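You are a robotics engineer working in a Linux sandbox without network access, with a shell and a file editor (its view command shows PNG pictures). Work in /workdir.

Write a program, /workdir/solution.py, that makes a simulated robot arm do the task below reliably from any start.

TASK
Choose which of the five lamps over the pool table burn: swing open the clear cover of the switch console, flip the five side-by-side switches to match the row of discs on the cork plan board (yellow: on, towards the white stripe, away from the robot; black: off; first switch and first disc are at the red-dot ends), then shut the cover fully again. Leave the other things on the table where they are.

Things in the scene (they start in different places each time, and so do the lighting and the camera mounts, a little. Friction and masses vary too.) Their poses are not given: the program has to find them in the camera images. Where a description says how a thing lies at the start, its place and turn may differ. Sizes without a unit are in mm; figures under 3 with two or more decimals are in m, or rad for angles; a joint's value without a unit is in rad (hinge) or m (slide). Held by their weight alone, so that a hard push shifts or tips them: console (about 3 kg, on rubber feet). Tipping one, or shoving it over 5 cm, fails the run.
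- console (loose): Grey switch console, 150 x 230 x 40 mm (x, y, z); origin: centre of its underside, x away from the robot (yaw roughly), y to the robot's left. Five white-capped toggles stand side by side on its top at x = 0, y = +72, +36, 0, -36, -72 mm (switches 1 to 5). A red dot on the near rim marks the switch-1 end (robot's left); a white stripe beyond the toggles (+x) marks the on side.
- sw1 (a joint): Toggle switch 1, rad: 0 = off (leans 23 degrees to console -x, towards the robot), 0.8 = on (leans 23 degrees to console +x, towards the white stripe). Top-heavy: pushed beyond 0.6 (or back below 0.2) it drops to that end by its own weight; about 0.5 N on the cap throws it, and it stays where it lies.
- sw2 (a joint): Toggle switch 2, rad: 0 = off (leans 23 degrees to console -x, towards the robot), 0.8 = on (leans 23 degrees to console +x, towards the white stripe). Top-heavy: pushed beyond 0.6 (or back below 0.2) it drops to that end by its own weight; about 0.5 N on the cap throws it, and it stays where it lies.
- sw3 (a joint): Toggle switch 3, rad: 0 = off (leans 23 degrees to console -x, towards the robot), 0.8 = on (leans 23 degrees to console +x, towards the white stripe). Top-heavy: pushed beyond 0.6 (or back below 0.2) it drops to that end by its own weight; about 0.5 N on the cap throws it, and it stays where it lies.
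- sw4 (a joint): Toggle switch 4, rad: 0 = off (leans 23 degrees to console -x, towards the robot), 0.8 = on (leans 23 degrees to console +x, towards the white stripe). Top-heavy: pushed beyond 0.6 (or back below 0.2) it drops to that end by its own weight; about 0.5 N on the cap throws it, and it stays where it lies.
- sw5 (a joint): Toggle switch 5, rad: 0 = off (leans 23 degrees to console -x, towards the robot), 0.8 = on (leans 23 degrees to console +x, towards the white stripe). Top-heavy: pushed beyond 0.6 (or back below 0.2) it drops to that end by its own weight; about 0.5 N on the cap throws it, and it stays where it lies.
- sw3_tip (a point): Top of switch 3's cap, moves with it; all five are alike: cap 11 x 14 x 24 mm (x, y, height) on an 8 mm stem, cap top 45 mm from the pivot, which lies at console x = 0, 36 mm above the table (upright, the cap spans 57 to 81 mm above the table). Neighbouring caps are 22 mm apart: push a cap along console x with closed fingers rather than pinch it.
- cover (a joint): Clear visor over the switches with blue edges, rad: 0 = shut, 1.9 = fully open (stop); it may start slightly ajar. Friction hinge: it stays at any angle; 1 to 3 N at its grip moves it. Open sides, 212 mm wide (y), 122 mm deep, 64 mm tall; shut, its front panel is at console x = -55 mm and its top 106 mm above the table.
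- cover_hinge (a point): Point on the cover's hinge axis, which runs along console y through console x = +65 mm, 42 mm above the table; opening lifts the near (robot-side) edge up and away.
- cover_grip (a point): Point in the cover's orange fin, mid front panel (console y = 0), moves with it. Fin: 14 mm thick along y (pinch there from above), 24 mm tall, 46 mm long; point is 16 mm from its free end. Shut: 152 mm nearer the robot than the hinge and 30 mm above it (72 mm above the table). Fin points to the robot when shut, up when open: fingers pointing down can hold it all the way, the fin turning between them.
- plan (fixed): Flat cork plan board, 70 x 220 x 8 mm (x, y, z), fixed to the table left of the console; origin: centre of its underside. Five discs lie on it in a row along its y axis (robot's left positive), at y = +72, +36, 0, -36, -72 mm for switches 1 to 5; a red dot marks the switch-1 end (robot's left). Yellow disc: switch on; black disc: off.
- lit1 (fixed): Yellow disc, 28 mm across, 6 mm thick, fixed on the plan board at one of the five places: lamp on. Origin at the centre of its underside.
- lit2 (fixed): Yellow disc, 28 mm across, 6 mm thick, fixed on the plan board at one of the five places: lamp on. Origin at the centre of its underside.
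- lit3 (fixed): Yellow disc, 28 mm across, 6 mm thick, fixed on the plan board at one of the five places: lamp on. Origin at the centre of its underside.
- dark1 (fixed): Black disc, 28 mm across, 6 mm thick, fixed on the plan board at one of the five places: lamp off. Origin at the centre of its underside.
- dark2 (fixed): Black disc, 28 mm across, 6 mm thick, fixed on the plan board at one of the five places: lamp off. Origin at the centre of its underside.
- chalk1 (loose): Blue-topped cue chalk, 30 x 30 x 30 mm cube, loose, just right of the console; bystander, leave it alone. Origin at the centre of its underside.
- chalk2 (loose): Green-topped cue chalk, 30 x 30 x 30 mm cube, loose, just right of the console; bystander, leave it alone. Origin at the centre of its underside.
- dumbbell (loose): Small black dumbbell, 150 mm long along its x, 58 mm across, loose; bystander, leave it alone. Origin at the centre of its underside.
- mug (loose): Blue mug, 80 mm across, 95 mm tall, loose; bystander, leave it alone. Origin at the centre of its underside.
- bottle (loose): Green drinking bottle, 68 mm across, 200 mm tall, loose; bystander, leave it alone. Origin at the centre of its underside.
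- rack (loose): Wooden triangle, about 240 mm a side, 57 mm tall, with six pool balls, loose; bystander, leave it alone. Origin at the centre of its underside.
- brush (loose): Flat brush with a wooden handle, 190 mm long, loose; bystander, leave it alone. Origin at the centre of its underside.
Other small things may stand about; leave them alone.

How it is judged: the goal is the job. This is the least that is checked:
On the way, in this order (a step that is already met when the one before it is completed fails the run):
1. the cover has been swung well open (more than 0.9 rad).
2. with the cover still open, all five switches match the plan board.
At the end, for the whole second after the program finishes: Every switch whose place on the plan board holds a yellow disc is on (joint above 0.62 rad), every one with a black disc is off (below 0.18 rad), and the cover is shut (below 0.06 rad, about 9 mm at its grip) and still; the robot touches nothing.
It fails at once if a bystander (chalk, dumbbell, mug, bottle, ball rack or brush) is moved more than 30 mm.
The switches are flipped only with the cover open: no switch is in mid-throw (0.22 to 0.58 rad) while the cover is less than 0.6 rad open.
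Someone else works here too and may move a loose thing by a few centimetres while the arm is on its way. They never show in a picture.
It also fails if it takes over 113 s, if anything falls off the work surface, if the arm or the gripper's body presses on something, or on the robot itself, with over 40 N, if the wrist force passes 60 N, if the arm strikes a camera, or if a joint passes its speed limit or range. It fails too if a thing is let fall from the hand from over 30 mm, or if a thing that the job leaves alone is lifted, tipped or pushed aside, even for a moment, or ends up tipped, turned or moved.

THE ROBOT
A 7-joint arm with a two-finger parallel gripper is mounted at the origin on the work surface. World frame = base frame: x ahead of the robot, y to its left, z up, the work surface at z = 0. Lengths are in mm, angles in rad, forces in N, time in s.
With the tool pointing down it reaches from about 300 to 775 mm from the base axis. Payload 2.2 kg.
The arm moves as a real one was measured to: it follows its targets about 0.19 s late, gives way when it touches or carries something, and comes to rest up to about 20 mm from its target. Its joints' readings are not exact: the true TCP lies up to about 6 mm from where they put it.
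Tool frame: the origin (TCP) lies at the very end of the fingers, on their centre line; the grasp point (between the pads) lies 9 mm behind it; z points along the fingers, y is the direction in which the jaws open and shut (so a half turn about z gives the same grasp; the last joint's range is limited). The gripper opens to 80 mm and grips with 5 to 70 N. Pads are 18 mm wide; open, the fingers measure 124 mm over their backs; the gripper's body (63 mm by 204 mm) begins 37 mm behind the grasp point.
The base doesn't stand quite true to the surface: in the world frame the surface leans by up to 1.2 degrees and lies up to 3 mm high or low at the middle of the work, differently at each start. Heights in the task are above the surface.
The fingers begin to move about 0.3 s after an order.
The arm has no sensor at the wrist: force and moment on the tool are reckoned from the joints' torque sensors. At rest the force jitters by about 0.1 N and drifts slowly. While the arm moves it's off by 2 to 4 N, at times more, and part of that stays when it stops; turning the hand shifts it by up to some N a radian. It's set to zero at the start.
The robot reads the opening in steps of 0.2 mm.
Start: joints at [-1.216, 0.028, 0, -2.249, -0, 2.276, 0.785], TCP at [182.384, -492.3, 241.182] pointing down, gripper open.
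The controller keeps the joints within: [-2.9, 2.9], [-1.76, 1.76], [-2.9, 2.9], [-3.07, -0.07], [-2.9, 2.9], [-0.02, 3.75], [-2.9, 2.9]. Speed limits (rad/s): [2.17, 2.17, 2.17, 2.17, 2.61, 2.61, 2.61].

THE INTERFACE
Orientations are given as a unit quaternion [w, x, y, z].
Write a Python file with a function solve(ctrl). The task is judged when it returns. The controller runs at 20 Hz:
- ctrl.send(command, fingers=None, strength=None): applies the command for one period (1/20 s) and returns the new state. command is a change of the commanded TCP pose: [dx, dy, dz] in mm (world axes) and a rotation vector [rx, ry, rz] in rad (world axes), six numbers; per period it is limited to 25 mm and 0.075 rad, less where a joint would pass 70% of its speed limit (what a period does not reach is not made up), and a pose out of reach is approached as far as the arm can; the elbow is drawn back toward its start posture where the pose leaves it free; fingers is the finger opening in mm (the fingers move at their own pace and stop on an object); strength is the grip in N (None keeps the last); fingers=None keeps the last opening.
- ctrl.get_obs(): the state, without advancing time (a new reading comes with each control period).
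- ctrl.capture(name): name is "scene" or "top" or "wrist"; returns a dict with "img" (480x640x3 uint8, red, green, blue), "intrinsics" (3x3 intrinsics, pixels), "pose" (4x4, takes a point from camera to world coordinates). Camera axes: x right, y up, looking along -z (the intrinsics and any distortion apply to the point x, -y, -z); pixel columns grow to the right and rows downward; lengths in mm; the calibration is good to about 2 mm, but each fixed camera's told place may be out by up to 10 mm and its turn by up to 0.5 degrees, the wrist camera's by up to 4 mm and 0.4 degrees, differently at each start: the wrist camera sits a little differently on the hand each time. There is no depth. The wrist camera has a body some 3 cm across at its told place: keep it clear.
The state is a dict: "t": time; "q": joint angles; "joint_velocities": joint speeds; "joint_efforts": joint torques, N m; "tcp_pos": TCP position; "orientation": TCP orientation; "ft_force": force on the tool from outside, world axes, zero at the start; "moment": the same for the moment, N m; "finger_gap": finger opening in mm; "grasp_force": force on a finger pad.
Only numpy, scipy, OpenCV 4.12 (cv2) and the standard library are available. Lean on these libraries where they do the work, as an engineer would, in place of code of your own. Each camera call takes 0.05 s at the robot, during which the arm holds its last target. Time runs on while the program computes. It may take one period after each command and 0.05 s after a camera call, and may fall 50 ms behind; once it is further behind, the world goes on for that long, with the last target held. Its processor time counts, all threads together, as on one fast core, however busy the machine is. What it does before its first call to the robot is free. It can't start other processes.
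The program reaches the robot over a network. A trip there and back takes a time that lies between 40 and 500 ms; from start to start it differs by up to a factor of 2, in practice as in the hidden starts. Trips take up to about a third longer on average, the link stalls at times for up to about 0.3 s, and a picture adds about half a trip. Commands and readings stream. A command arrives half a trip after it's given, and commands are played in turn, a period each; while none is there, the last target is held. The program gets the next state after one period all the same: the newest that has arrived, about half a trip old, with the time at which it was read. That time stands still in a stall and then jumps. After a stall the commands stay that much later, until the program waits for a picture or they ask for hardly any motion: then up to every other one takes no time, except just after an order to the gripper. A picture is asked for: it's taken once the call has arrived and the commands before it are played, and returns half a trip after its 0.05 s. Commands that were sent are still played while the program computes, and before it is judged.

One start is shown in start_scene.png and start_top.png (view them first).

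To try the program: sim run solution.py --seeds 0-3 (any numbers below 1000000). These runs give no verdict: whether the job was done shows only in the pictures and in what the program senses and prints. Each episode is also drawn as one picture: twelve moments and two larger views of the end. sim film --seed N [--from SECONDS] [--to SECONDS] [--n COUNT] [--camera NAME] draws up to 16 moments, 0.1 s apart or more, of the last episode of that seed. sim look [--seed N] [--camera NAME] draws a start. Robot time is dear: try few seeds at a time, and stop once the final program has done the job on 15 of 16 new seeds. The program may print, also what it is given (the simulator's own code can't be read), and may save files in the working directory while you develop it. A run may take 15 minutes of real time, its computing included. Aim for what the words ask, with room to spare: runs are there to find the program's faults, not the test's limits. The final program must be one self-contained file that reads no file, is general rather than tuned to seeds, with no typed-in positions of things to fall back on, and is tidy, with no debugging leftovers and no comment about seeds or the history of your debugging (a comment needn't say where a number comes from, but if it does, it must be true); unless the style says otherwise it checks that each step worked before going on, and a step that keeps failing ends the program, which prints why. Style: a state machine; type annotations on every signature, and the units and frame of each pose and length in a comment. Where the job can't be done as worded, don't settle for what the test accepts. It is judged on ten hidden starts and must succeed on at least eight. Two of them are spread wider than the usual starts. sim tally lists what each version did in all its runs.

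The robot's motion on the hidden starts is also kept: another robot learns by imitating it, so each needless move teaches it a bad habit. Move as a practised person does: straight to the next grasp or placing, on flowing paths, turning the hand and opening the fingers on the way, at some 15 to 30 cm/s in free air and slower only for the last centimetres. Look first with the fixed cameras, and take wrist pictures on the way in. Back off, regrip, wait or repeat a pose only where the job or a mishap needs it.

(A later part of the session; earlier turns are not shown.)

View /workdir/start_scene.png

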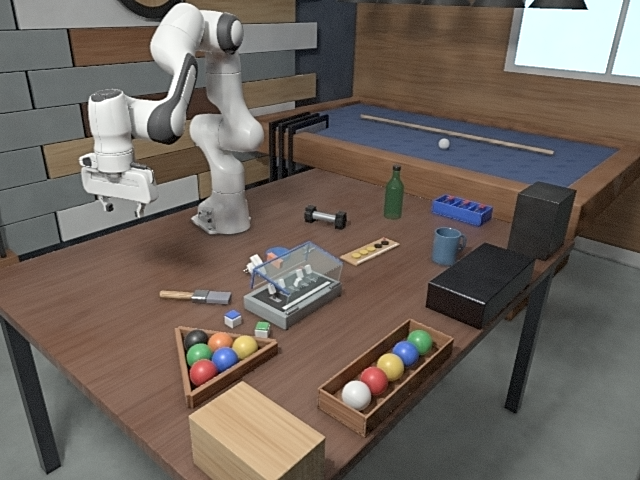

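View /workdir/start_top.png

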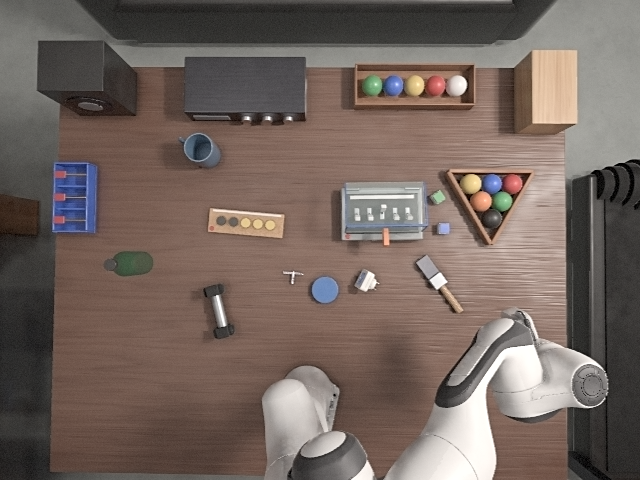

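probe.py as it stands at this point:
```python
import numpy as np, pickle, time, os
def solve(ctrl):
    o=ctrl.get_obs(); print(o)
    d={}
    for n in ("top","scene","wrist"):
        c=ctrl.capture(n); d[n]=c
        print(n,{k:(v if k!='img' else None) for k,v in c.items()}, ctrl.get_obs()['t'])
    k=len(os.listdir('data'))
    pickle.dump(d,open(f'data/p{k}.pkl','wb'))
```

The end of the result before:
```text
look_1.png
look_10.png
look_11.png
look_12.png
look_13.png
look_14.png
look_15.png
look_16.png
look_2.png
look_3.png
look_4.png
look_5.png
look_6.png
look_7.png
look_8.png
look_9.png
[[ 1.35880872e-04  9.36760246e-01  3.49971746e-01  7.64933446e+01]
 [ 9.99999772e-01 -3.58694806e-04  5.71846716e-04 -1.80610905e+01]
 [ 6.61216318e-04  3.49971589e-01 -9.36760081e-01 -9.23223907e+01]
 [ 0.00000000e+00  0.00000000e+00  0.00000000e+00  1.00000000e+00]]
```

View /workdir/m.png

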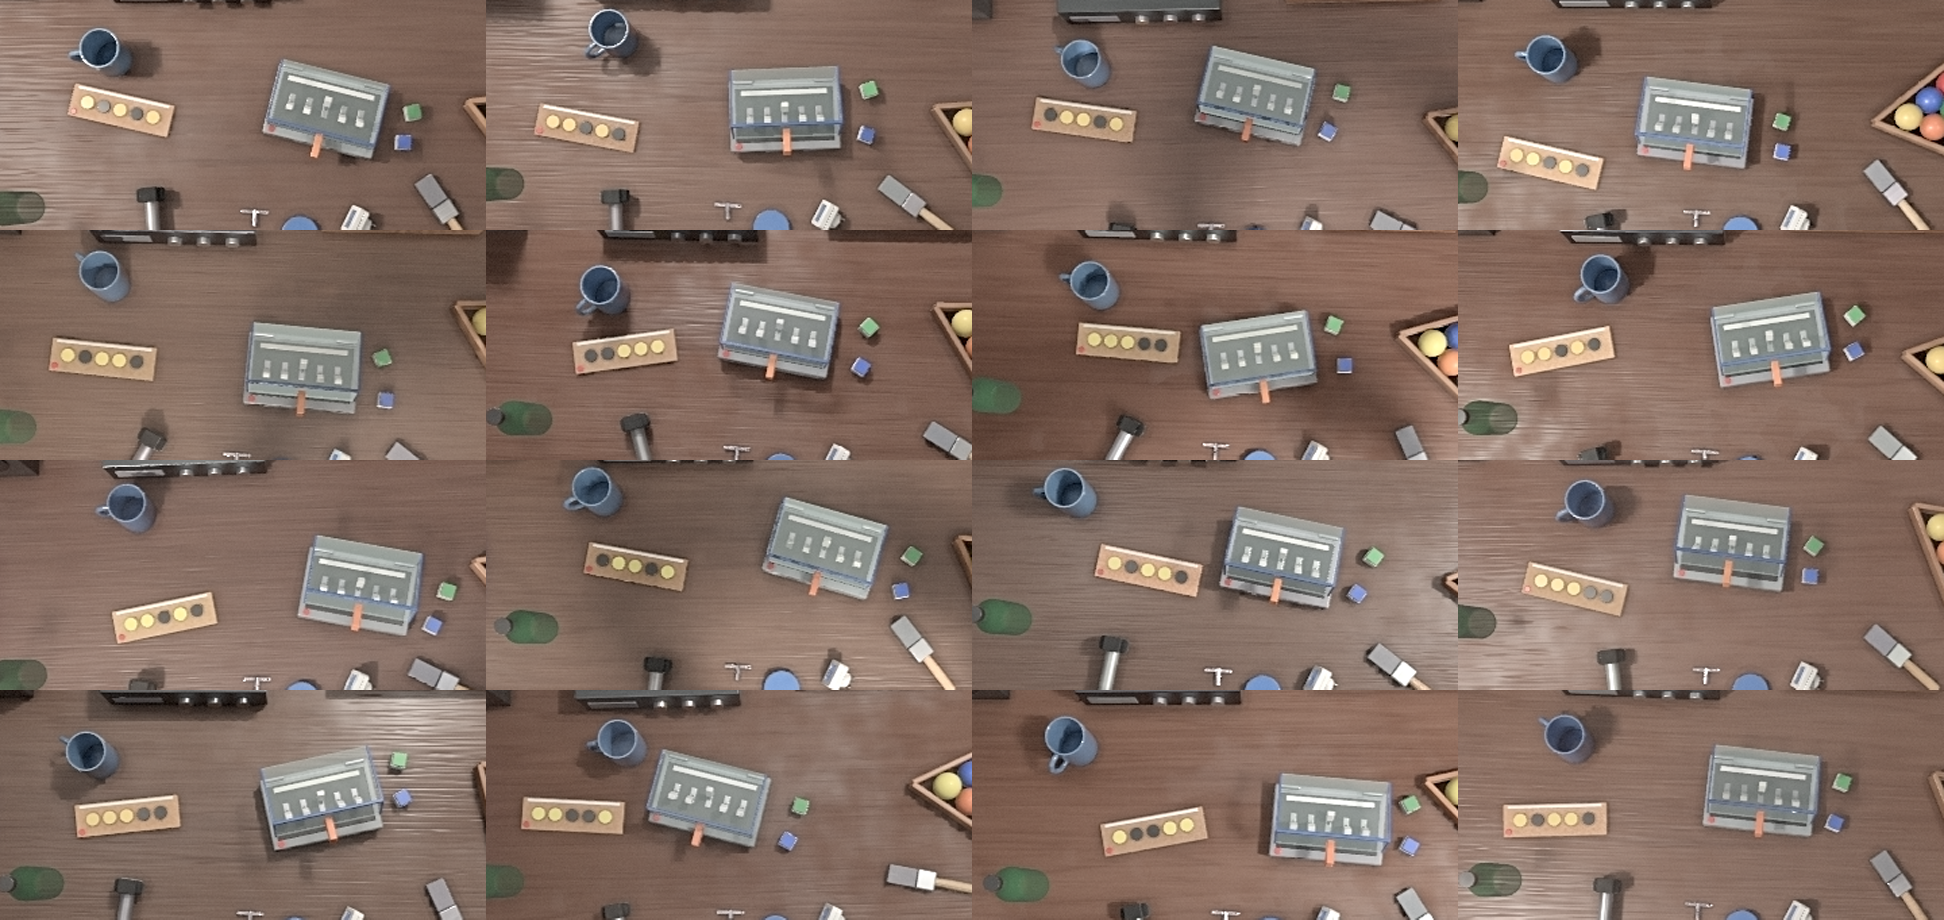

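```bash
cd /workdir; cat > probe.py <<'E'
import numpy as np, pickle, time, os, cv2
from scipy.spatial.transform import Rotation as Rot
def project(c,P):
    T=c['pose'];K=c['intrinsics'];q=(P-T[:3,3])@T[:3,:3]
    return np.stack([K[0,0]*q[...,0]/-q[...,2]+K[0,2],K[1,1]*q[...,1]/q[...,2]+K[1,2]],-1)
def coarse(c):
    s=3.
    X,Y=np.meshgrid(np.arange(250,850,s),np.arange(-450,450,s),indexing='ij')
    uv=project(c,np.stack([X,Y,np.full_like(X,40)],-1)).astype('f4')
    im=cv2.remap(c['img'],uv[...,0],uv[...,1],cv2.INTER_LINEAR).astype('f4').min(2)
    best=(-1,)
    g=np.arange(-48,49)*s
    A,B=np.meshgrid(g,g,indexing='ij')
    for yaw in np.arange(-.6,.61,.04):
        x=A*np.cos(yaw)+B*np.sin(yaw);y=-A*np.sin(yaw)+B*np.cos(yaw)
        t=np.full(A.shape,90,'f4')
        t[(abs(x)<75)&(abs(y)<115)]=160
        t[(abs(x)<55)&(abs(y)<103)]=115
        t[(abs(x-45)<5)&(abs(y)<90)]=230
        r=cv2.matchTemplate(im,t,cv2.TM_CCOEFF_NORMED)
        _,m,_,l=cv2.minMaxLoc(r)
        if m>best[0]:best=(m,X[l[1]+48,0],Y[0,l[0]+48],yaw)
    return best
def solve(ctrl):
    o=ctrl.get_obs()
    caps=[];log=[]
    def cap(n):
        c=ctrl.capture(n);c['name']=n;c['obs']=ctrl.get_obs();caps.append(c);return c
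    m,x,y,yaw=coarse(cap('top'));print(m,x,y,yaw)
    S={'p':np.array(o['tcp_pos']),'R':Rot.from_quat(o['orientation'],scalar_first=True)}
    Rz=Rot.from_euler('z',yaw)
    def go(l,tilt,T,f=None,hold=0):
        p1=np.array([x,y,0])+Rz.apply(l);R1=Rz*Rot.from_euler('y',-tilt)*Rot.from_euler('x',np.pi)
        p0,R0=S['p'],S['R'];rv=(R1*R0.inv()).as_rotvec();n=int(T*20)
        for i in range(1,n+1+hold):
            u=min(i/n,1);u=u**3*(10-15*u+6*u*u)
            p=p0+(p1-p0)*u;R=Rot.from_rotvec(rv*u)*R0
            o=ctrl.send(np.r_[p-S['p'],(R*S['R'].inv()).as_rotvec()],fingers=f)
            S['p'],S['R']=p,R;log.append((p,R.as_quat(scalar_first=True),o))
    go([-90,0,240],.44,2.8,50,0);cap('wrist')
    go([-90,0,240],.44,.05,50,20);cap('wrist')
    go([-110,0,180],.44,1,50,20);cap('wrist');cap('scene')
    go([-40,0,200],.44,1,0,25);cap('wrist')
    go([-40,72,200],.44,1,0,20)
    go([-10,72,200],.44,.6,0,20)
    go([-40,-72,200],.44,1,0,20);cap('wrist')
    go([-40,-72,190],.44,.5,0,20)
    go([-35,-72,190],.44,.5,0,20);cap('scene')
    k=len(os.listdir('data'))
    pickle.dump((caps,log,(x,y,yaw)),open(f'data/q{k}.pkl','wb'))
E
python3 -c "
from probe import *
for k in (0,1): print(coarse(pickle.load(open(f'data/p{k}.pkl','rb'))['top']))
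" && sim run probe.py --seeds 0-1; ls data pics
```

```text
(0.7870714664459229, np.float64(535.0), np.float64(-48.0), np.float64(-0.2799999999999997))
(0.7330376505851746, np.float64(523.0), np.float64(129.0), np.float64(0.2800000000000008))
seed 0: ran (20.68 s)
  peaks (forces smoothed over 0.04 s; joint_speed as a share of its limit): {'wrist_N': 1.41, 'joint_speed': 0.47}
  printed:
    0.7870714664459229 535.0 -48.0 -0.2799999999999997
seed 1: ran (21.02 s, 0.05 s of it while the program computed)
  peaks (forces smoothed over 0.04 s; joint_speed as a share of its limit): {'wrist_N': 1.39, 'joint_speed': 0.67}
  printed:
    0.7330376505851746 523.0 129.0 0.2800000000000008
seed 0 drawn, picture: /workdir/pics/film_4_0.png
seed 1 drawn, picture: /workdir/pics/film_4_1.png
2 run
data:
p0.pkl
p1.pkl
q2.pkl
q3.pkl

pics:
film_4_0.png
film_4_1.png
look_1.png
look_10.png
look_11.png
look_12.png
look_13.png
look_14.png
look_15.png
look_16.png
look_2.png
look_3.png
look_4.png
look_5.png
look_6.png
look_7.png
look_8.png
look_9.png
```

```bash
cd /workdir; cat > t1.py <<'E'
import cv2,numpy as np,pickle
from scipy.spatial.transform import Rotation as Rot
np.set_printoptions(precision=1,suppress=True,linewidth=200)
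rows=[]
for k in (2,3):
    caps,log,_=pickle.load(open(f'data/q{k}.pkl','rb'))
    w=[c['img'][...,::-1] for c in caps[1:]]
    rows+= [np.hstack([w[0],w[2],w[4]])]
    for i,(p,q,o) in enumerate(log):
        if i%5==0 and k==2 or i%15==0:
            e=(Rot.from_quat(o['orientation'],scalar_first=True)*Rot.from_quat(q,scalar_first=True).inv()).as_rotvec()
            print(i,round(o['t'],2),p,o['tcp_pos']-p,e*1000,o['ft_force'],o['finger_gap'])
    print(np.round(o['q'],2).tolist())
cv2.imwrite('m.png',np.vstack(rows))
cv2.imwrite('m2.png',cv2.resize(w[-1][100:330,250:520],None,fx=4,fy=4,interpolation=cv2.INTER_CUBIC))
E
python3 t1.py
```

View /workdir/m.png

View /workdir/m2.png

```text
0 0.26 [ 182.3 -491.9  237.6] [-0. -0. -0.] [ 0.   0.  -0.1] [ 0.  -0.1  0.1] 80.514
5 0.53 [ 185.  -487.   237.6] [-2.8 -4.9 -0. ] [ 3.3  3.5 -9.6] [-0.1 -0.2  0.1] 80.514
10 0.78 [ 196.9 -466.   237.7] [-14.6 -25.9  -0.1] [ 17.4  18.8 -50.7] [-0.4 -0.2 -0. ] 77.74499999999999
15 1.01 [ 220.8 -424.1  238. ] [-32.6 -62.4  -3. ] [  48.7   50.7 -118.8] [-0.3 -0.4 -0.7] 55.593
20 1.27 [ 255.5 -362.9  238.3] [-44.7 -95.6  -6.8] [  71.7   80.3 -173.9] [-1.4 -1.   1. ] 50.055
25 1.53 [ 297.6 -288.8  238.6] [ -51.8 -116.6   -5.9] [  89.3   95.  -214.4] [-3.4 -0.6 -0.6] 50.055
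30 1.76 [ 341.9 -210.8  239. ] [ -58.1 -131.5   -4.9] [ 103.3  107.7 -247.7] [-1.9  0.5 -2.5] 50.055
35 1.99 [ 382.9 -138.6  239.4] [ -57.  -127.    -3.7] [ 101.6  109.6 -243.8] [-2.1 -0.2 -2.1] 50.055
40 2.27 [415.7 -80.9 239.7] [-45.1 -94.5  -1.8] [  71.    87.6 -167.6] [-5.1  0.  -1.1] 50.055
45 2.52 [437.1 -43.2 239.9] [-35.1 -67.7   0.4] [  43.7   65.7 -116.7] [-3.  -0.6 -1.6] 50.055
50 2.77 [446.9 -26.  240. ] [-24.5 -37.2   0.9] [ 20.3  36.9 -61.8] [-3.7  0.  -2.5] 50.055
55 3.03 [448.5 -23.1 240. ] [-12.3 -13.4  -0.3] [  0.1  19.6 -12.6] [-2.6 -0.3 -3. ] 50.055
60 3.62 [448.5 -23.1 240. ] [-4.8 -3.9 -1.8] [-6.2 16.2  9.6] [-5.2 -1.2 -1.6] 50.055
65 3.87 [448.5 -23.1 240. ] [-4.7 -3.6 -1.4] [-8.2 15.9  9.9] [-5.2 -1.5 -1.8] 50.055
70 4.11 [448.5 -23.1 240. ] [-4.5 -3.6 -1.1] [-8.3 15.8  9.8] [-5.2 -0.9 -1.7] 50.055
75 4.37 [448.5 -23.1 240. ] [-4.4 -3.6 -1.1] [-8.2 16.   9.8] [-5.1 -0.9 -2.2] 50.055
80 4.93 [447.4 -22.8 236.5] [-3.1 -3.9  2.3] [-7.6 16.2  9.8] [-5.1 -0.9 -2.2] 50.055
85 5.18 [440.7 -20.9 215.6] [ 3.8 -5.8 23.2] [-8.5 15.7  9.8] [-5.7 -1.5 -1.7] 50.055
90 5.42 [432.4 -18.5 189.8] [12.3 -6.6 42.1] [-8.  11.1 10. ] [-3.8 -1.9 -0.9] 50.055
95 5.69 [429.3 -17.6 180.1] [ 6.7 -3.2 24.1] [-5.2 10.  12.1] [-4.  -2.1 -2.6] 50.055
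100 5.93 [429.3 -17.6 180. ] [ 0.5 -1.9  3.8] [-3. 15. 11.] [-3.4 -1.4 -2.6] 50.055
105 6.17 [429.3 -17.6 180. ] [-0.1 -2.  -0.2] [-0.7 17.5 11.1] [-3.4  0.2 -2.4] 50.055
110 6.44 [429.3 -17.6 180. ] [-0.1 -0.8 -0.3] [-1.5 17.4 12. ] [-3.1 -0.3 -2.5] 50.055
115 6.68 [429.3 -17.6 180. ] [-0.2  0.2 -0.5] [-2.3 17.5 12.7] [-3.5 -0.  -2.3] 50.055
120 7.56 [433.2 -18.7 181.2] [-4.3  0.4 -1.6] [-4.2 17.4 11.8] [-3.9  0.4 -2.4] 50.055
125 7.83 [456.7 -25.5 188.1] [-27.8   7.   -8.6] [-5.  17.4 12.1] [-3.8  0.6 -2.3] 50.055
130 8.06 [485.6 -33.8 196.7] [-49.7  12.7 -12.5] [-9.5  6.2 13.8] [-3.6  0.2 -2.5] 33.440999999999995
135 8.33 [496.5 -36.9 200. ] [-30.7   5.1  -3.8] [-11.6 -13.9  15.2] [-4.3 -2.  -0.4] 5.9639999999999995
140 8.57 [496.6 -36.9 200. ] [-7.9  0.4  0.6] [ -3.4 -13.5  16.1] [-3.9 -0.6 -2.3] 0.426
145 8.81 [496.6 -36.9 200. ] [-2.5 -1.7 -0.5] [  1.6 -11.8  16.4] [-3.9 -0.6 -2.3] 0.426
150 9.07 [496.6 -36.9 200. ] [-2.7 -2.1 -0.8] [  1.7 -11.8  16.2] [-4.6 -1.1 -2.1] 0.426
155 9.32 [496.6 -36.9 200. ] [-2.9 -1.6 -0.6] [  1.5 -12.   16.5] [-4.4 -0.9 -1.6] 0.426
160 9.58 [496.6 -36.9 200. ] [-3.1 -1.8 -0.4] [  1.1 -12.1  16.3] [-4.3 -1.1 -2. ] 0.426
165 10.19 [497.7 -32.9 200. ] [-4.2 -5.6 -0.4] [  1.7 -12.   16.4] [-4.1 -1.3 -1.7] 0.426
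170 10.43 [504.7  -8.8 200. ] [-11.  -28.9  -0.4] [  1.  -11.9  16.5] [-4.  -1.7 -2.1] 0.426
175 10.69 [513.2  21.  200. ] [-15.9 -43.8  -0.3] [  0.6 -11.2  15. ] [-3.2 -0.9 -2.3] 0.426
180 10.91 [516.4  32.2 200. ] [-13.1 -31.3  -0. ] [ 2.2 -9.8 14.8] [-3.3 -0.9 -2.8] 0.426
185 11.18 [516.5  32.3 200. ] [-5.7 -5.   0.3] [ 5.6 -7.7 16.6] [-4.5 -1.3 -2.8] 0.426
190 11.44 [516.5  32.3 200. ] [-3.3 -0.5 -0.3] [ 7.6 -6.2 18.2] [-5.3 -1.3 -3.3] 0.426
195 11.68 [516.5  32.3 200. ] [-3.2 -1.9 -0.7] [ 7.2 -5.7 17.2] [-4.7 -0.4 -2.7] 0.426
200 11.93 [516.5  32.3 200. ] [-3.2 -1.6 -0.6] [ 7.3 -5.9 18. ] [-3.9 -0.5 -2.9] 0.426
205 12.17 [522.5  30.5 200. ] [-9.3  0.2 -0.5] [ 7.4 -6.1 18.2] [-3.9 -0.6 -3.1] 0.426
210 12.43 [542.3  24.8 200. ] [-28.6   5.7  -0.4] [ 7.3 -6.4 18.1] [-4.4 -0.5 -3.4] 0.426
215 12.68 [545.3  24.  200. ] [-19.9   2.5   2.1] [  7.4 -10.2   8.9] [-4.5 -1.  -2.4] 0.426
220 12.93 [545.3  24.  200. ] [-5.2 -1.1  0.8] [ 13.3 -11.5  -0.6] [-3.3 -1.8 -1.8] 0.426
225 13.16 [545.3  24.  200. ] [-2.9 -0.7 -1.7] [14.7 -8.4 -0.2] [-3.1 -1.2 -1.3] 0.426
230 13.43 [545.3  24.  200. ] [-2.8 -0.4 -1.7] [13.2 -8.5  0.7] [-4.2 -1.5 -1.3] 0.426
235 13.68 [544.7  22.8 200. ] [-2.2  0.5 -1.8] [12.  -8.4  0.7] [-4.2 -1.7 -1.5] 0.426
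240 13.94 [529.1  -6.6 200. ] [13.4 29.8 -1.9] [10.8 -8.3  0.7] [-4.5 -1.3 -1.4] 0.426
245 14.17 [498.4 -64.8 200. ] [44.1 80.4 -2.3] [ 5.  -6.  -2.2] [-3.4  0.5 -0.6] 0.426
250 14.44 [ 478.5 -102.7  200. ] [47.6 68.1 -7.6] [-1.8 16.5 -2.9] [-2.7 -0.  -3.2] 0.426
255 14.68 [ 476.7 -106.1  200. ] [20.2 12.8 -7.1] [-5.3 18.5 -5.4] [-4.6 -0.6 -3.4] 0.426
260 14.94 [ 476.7 -106.1  200. ] [ 4.9 -5.  -4.5] [-6.1 17.8 -7.5] [-2.9 -0.8 -2.4] 0.426
265 15.18 [ 476.7 -106.1  200. ] [ 3.7 -4.5 -4.2] [-4.4 17.2 -8.6] [-3.8 -1.2 -1.8] 0.426
270 15.44 [ 476.7 -106.1  200. ] [ 4.2 -2.6 -4.1] [-2.3 16.8 -7.3] [-4.1 -1.9 -2.5] 0.426
275 16.03 [ 476.7 -106.1  199.4] [ 4.5 -1.6 -3.6] [-1.  16.7 -6.3] [-3.4 -1.3 -2.5] 0.426
280 16.27 [ 476.7 -106.1  191.6] [ 4.5 -1.6  4.2] [-0.9 16.8 -6.3] [-3.5 -1.4 -2.4] 0.426
285 16.53 [ 476.7 -106.1  190. ] [ 3.  -1.2  4.6] [-0.5 14.3 -6.1] [-2.7 -1.  -2.6] 0.426
290 16.76 [ 476.7 -106.1  190. ] [ 0.9 -1.1  1.5] [ 1.  13.3 -6.7] [-3.9  0.2 -3.1] 0.426
295 17.02 [ 476.7 -106.1  190. ] [ 0.8 -1.   0.4] [ 1.2 13.9 -6.4] [-3.2 -1.  -2.5] 0.426
300 17.27 [ 476.7 -106.1  190. ] [ 0.9 -1.   0.4] [ 0.9 13.8 -6.2] [-3.2 -0.9 -2.5] 0.426
305 17.54 [ 476.9 -106.2  190. ] [ 0.6 -0.9  0.4] [ 0.6 13.8 -6.1] [-3.4 -1.3 -2.5] 0.426
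310 17.79 [ 480.7 -107.3  190. ] [-3.1  0.2  0.4] [ 0.3 13.8 -6. ] [-3.6 -1.1 -2.8] 0.426
315 18.02 [ 481.5 -107.5  190. ] [-3.9  0.4  0.4] [ 0.1 13.5 -6. ] [-3.2 -1.1 -2.5] 0.426
320 18.28 [ 481.5 -107.5  190. ] [-3.8  0.3 -0.2] [ 0.4 13.3 -6.1] [-3.2 -1.2 -2.9] 0.426
325 18.54 [ 481.5 -107.5  190. ] [-3.8  0.3 -0.5] [ 0.4 13.5 -6. ] [-3.2 -1.7 -2.4] 0.426
330 18.77 [ 481.5 -107.5  190. ] [-3.8  0.3 -0.5] [ 0.2 13.5 -5.9] [-3.4 -1.7 -2.6] 0.426
[-0.26, -0.05, 0.01, -2.7, -0.23, 3.07, 1.04]
0 0.33 [ 182.3 -491.9  237.6] [-0. -0.  0.] [ 0.   0.  -0.1] [-0.1  0.1 -0. ] 80.514
15 1.09 [ 219.  -405.7  238. ] [-31.8 -79.6  -3.5] [  37.3   66.3 -187.8] [ 0.2 -0.9  0.4] 57.297000000000004
30 1.84 [ 334.7 -134.5  239. ] [ -53.8 -167.5   -4.3] [  86.7  143.  -395.9] [ 0.7  1.6 -0.5] 50.055
45 2.59 [425.6  78.6 239.9] [-40.5 -89.1   3.1] [  34.1   73.1 -238. ] [ 0.3  4.9 -0.1] 50.055
60 3.72 [436.5 104.1 240. ] [-4.  -3.4 -2.1] [ 0.6 14.  -3.1] [-0.2  5.1  0.7] 50.055
75 4.47 [436.5 104.1 240. ] [-2.6 -4.  -0.6] [-4.9 11.5 13.3] [-1.3  4.9 -0.4] 50.055
90 5.61 [420.4  99.5 189.8] [13.8  0.8 42.7] [-1.6  6.7 12.1] [-1.   4.9  1.7] 50.055
105 6.35 [417.3  98.6 180. ] [ 0.6 -0.6 -0.9] [ 1.1 16.4 -3.7] [-2.1  4.9  0.6] 50.055
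120 7.82 [421.2  99.7 181.2] [-3.1 -2.3 -1.9] [ 3.5 16.1 -6. ] [-1.   5.   1.3] 50.055
135 8.56 [484.5 117.9 200. ] [-36.4 -12.3  -5.8] [ -7.7 -18.2  12.1] [-1.1  4.4  1.4] 13.419
150 9.32 [484.6 117.9 200. ] [-1.3 -3.9 -1.1] [ -5.6 -16.7  10.9] [-0.7  5.2  1.2] 0.426
165 10.43 [483.4 122.  200. ] [ 0.2 -8.3 -0.8] [ -5.7 -17.   10.4] [-0.5  4.5  1.5] 0.426
180 11.18 [464.7 187.1 200. ] [  7.9 -31.3  -0.6] [  1.3 -13.8  13.5] [0.3 4.5 1.8] 0.426
195 11.93 [464.7 187.1 200. ] [-2.8 -1.2 -0.5] [  5.9 -12.6  16.4] [0.8 3.  0.3] 0.426
210 12.69 [490.5 194.6 200. ] [-27.3 -11.1  -0.4] [  3.8 -13.8  14.4] [-0.5  4.2  2.1] 0.426
225 13.41 [493.5 195.4 200. ] [-1.3 -3.7 -1.4] [  5.4 -11.4  14.1] [0.1 4.1 2. ] 0.426
240 14.17 [496.1 160.9 200. ] [-4.  31.1 -1.5] [  4.6 -11.5  14.8] [0.4 4.7 1.8] 0.426
255 14.9 [504.5  48.7 200. ] [ 7.8 30.7 -5.6] [-8.4 -5.7 -7. ] [-0.5  4.9  0.7] 0.426
270 15.68 [504.5  48.7 200. ] [ 8.1 -4.6 -4.4] [-14.4  -9.  -11.9] [-0.   3.6  0.7] 0.426
285 16.82 [504.5  48.7 190. ] [ 6.4 -5.1  4.2] [ -9.8  -7.1 -12.6] [-0.8  3.4  1.1] 0.426
300 17.52 [504.5  48.7 190. ] [ 3.1 -3.3  1. ] [-3.8 -2.3 -7.9] [-0.1  4.   1.4] 0.426
315 18.32 [509.3  50.1 190. ] [-1.9 -2.6  0.8] [-3.  -1.9 -5.3] [-0.3  3.6  1.8] 0.426
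330 19.07 [509.3  50.1 190. ] [-2.3 -1.5 -0.1] [-3.4 -0.1 -3. ] [-0.3  3.2  1.7] 0.426
[0.22, -0.0, -0.06, -2.62, 0.51, 3.04, 0.17]
```

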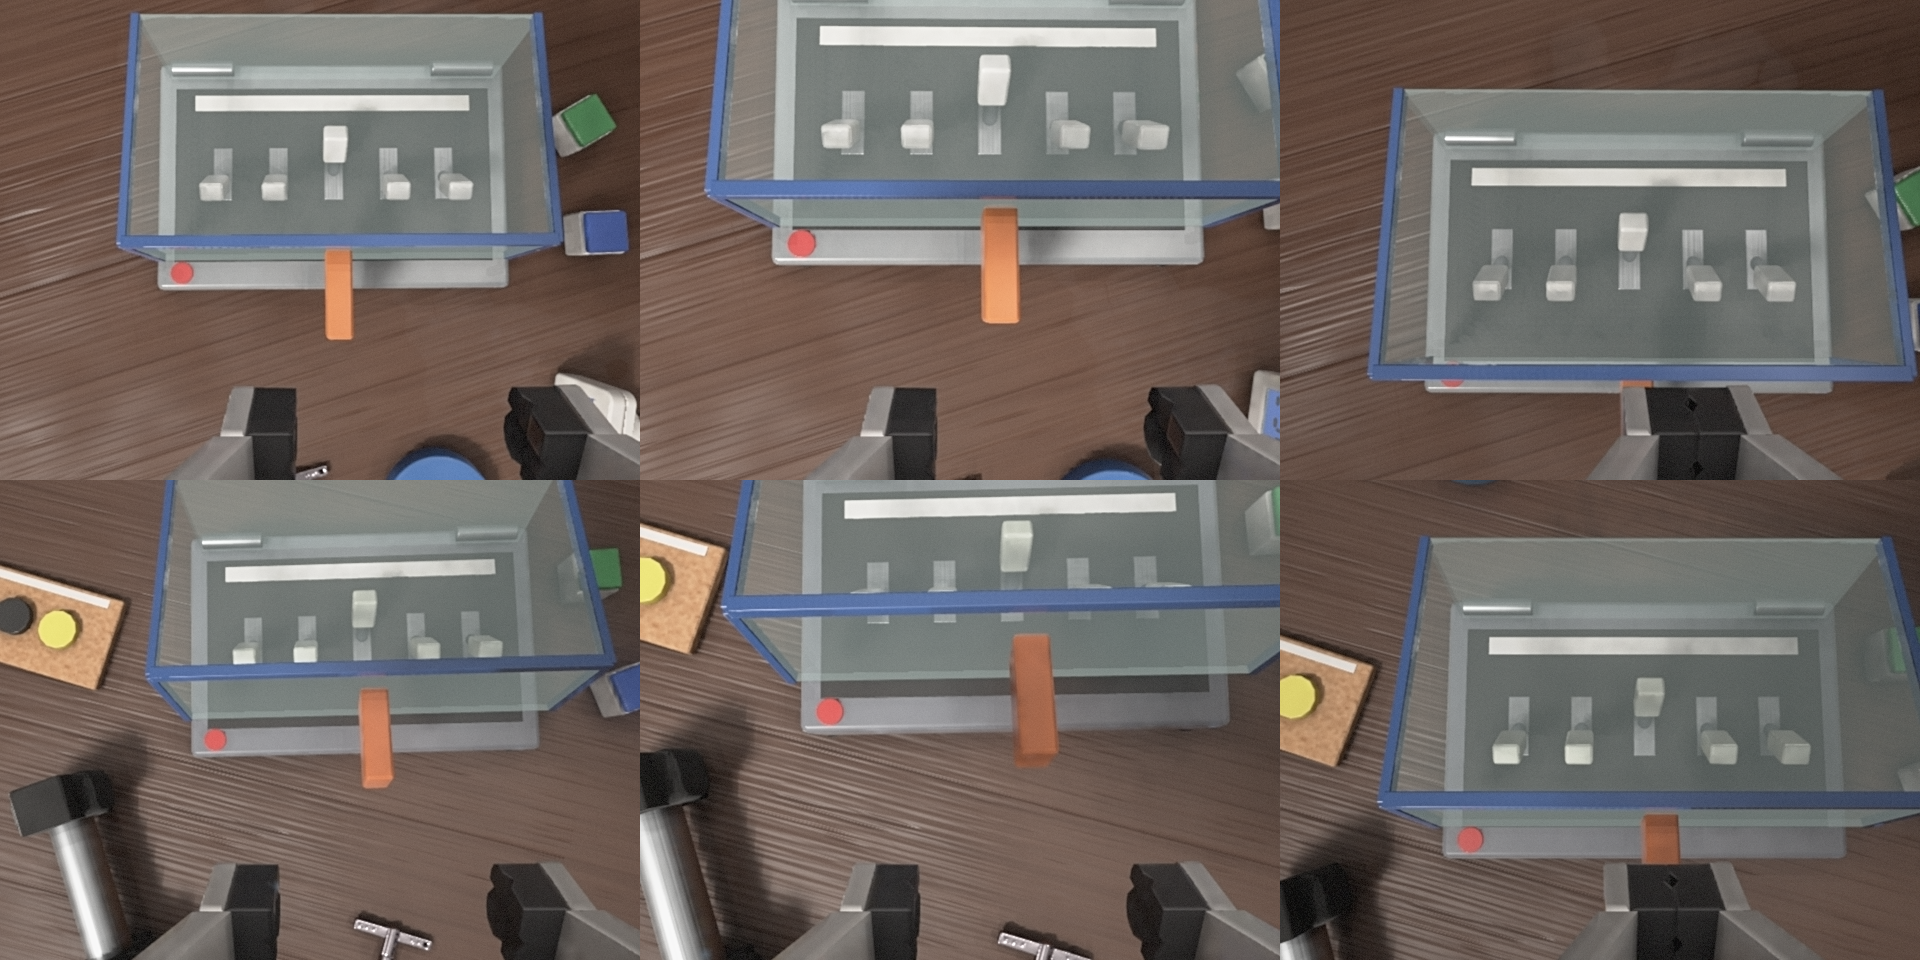

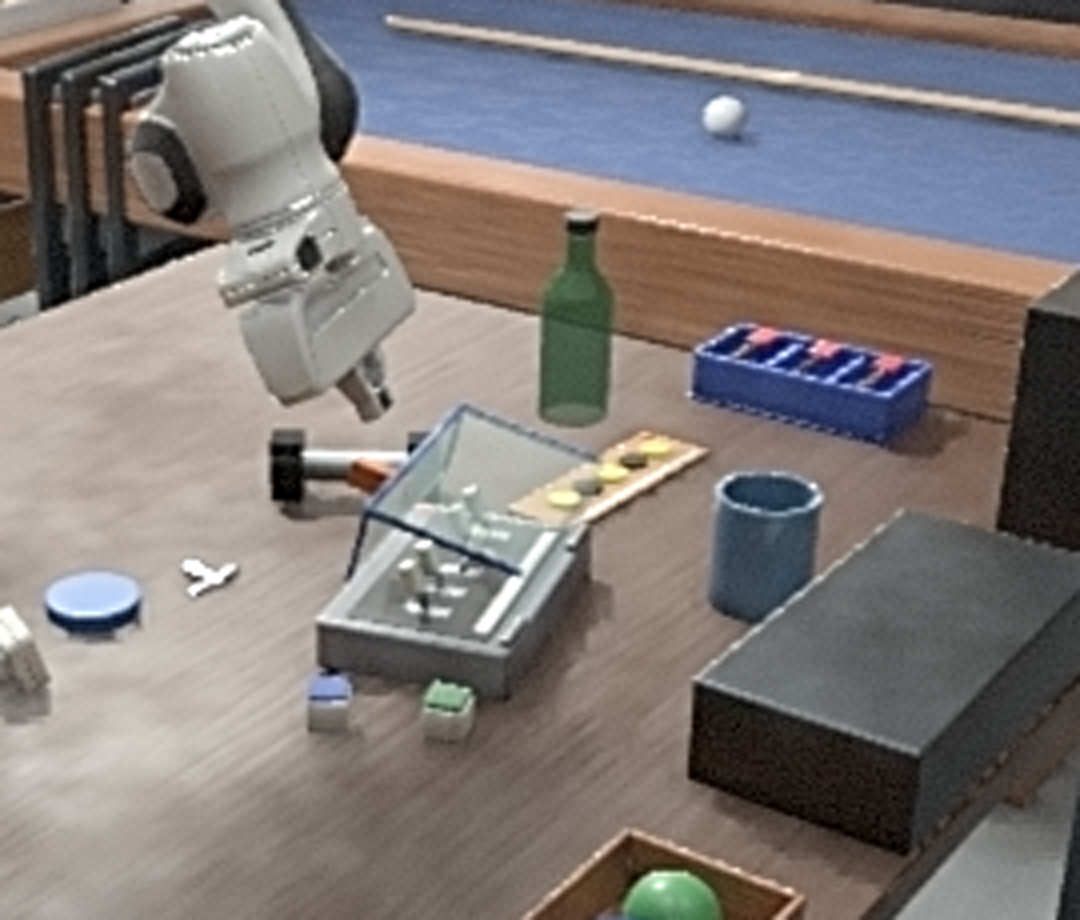

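```bash
cd /workdir; cat > t2.py <<'E'
import cv2,numpy as np,pickle
from probe import project
from scipy.spatial.transform import Rotation as Rot
out=[]
for k,j in ((2,2),(3,5)):
    caps,log,(x,y,yaw)=pickle.load(open(f'data/q{k}.pkl','rb'))
    c=caps[j]
    A,B=np.meshgrid(np.arange(100,-100,-.25),np.arange(140,-140,-.25),indexing='ij')
    P=Rot.from_euler('z',yaw).apply(np.stack([A,B,A*0+40],-1).reshape(-1,3)).reshape(*A.shape,3)+[x,y,0]
    uv=project(c,P).astype('f4')
    out.append(cv2.remap(c['img'],uv[...,0],uv[...,1],cv2.INTER_CUBIC)[...,::-1])
cv2.imwrite('m.png',np.vstack(out))
E
python3 t2.py
```

View /workdir/m.png

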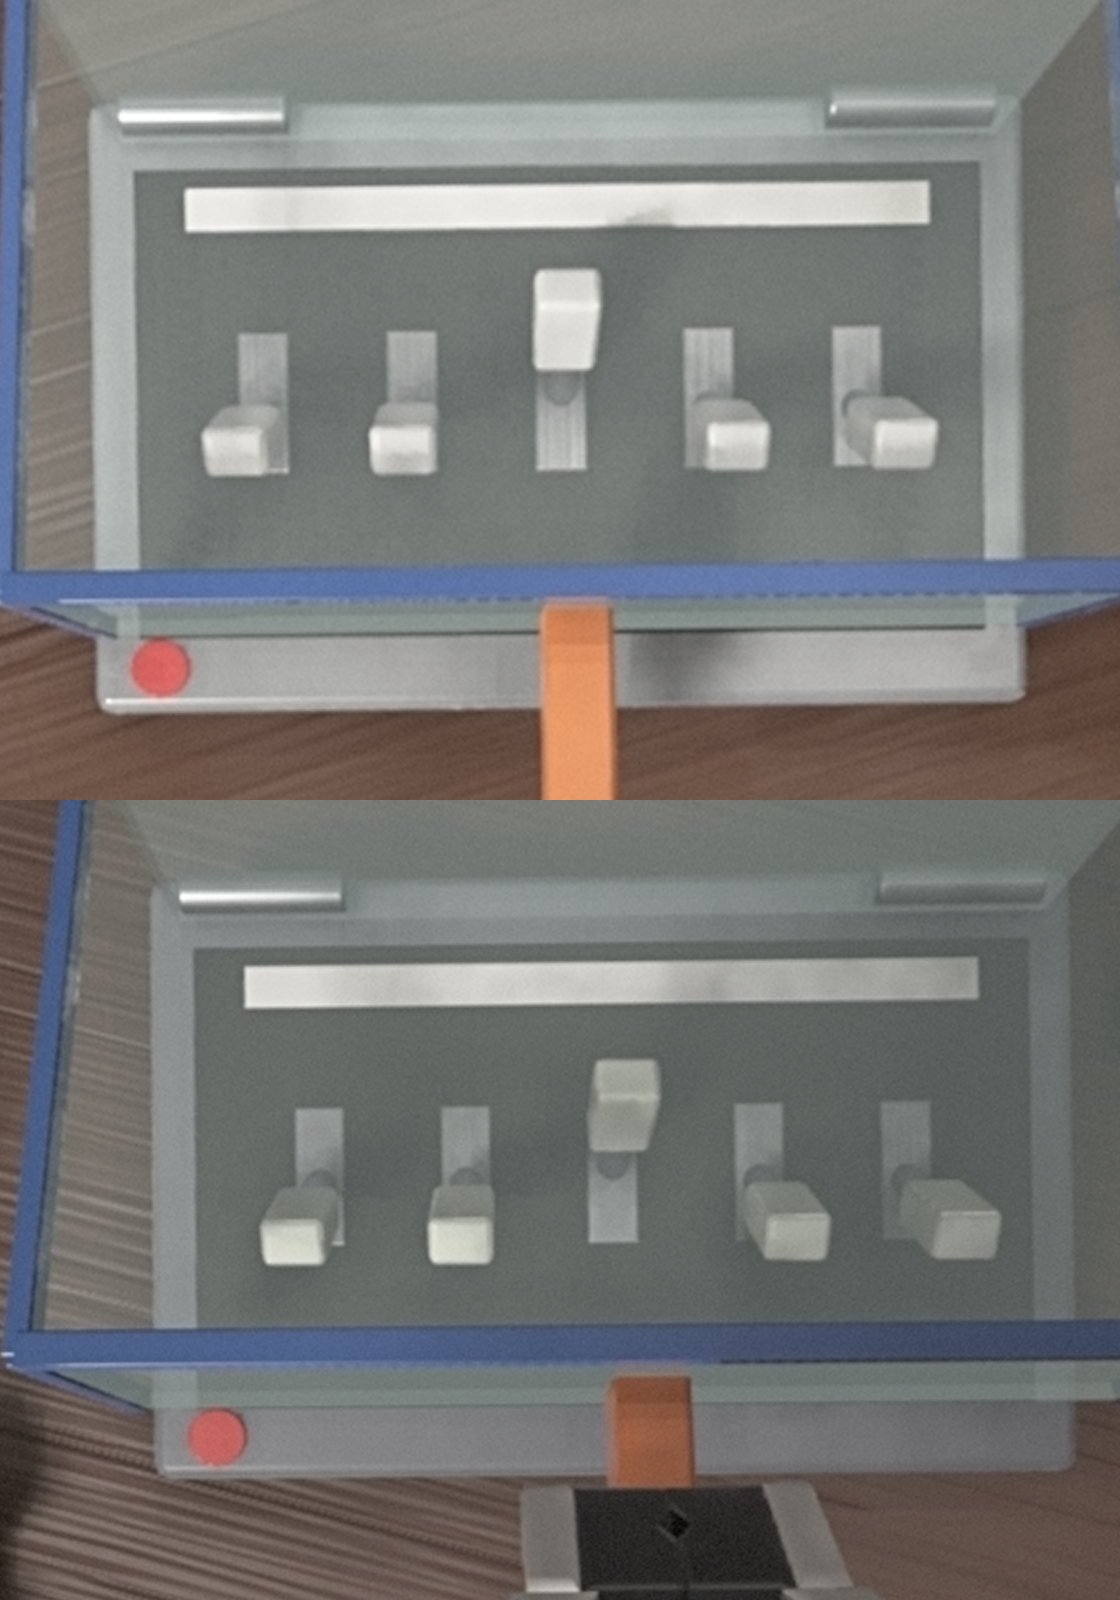

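```bash
cd /workdir; for s in $(seq 0 23); do f=$(sim look --seed $s --camera wrist | sed 's/picture: //'); cp $f data/w$s.png; done; python3 -c "
import cv2,numpy as np,pickle
o=[np.hstack([cv2.imread(f'data/w{s}.png')[360:,60:200],cv2.imread(f'data/w{s}.png')[360:,520:]]) for s in range(24)]
cv2.imwrite('m.png',cv2.resize(np.vstack([np.hstack(o[i:i+4]) for i in range(0,24,4)]),None,fx=1.6,fy=1.6))
r=[]
for k in (2,3):
    caps,_,_=pickle.load(open(f'data/q{k}.pkl','rb'))
    r+=[caps[2]['img'][370:,170:,::-1],caps[5]['img'][370:,170:,::-1]]
cv2.imwrite('m2.png',cv2.resize(np.vstack(r),None,fx=3,fy=3,interpolation=cv2.INTER_CUBIC))
"
```

View /workdir/m.png

View /workdir/m2.png

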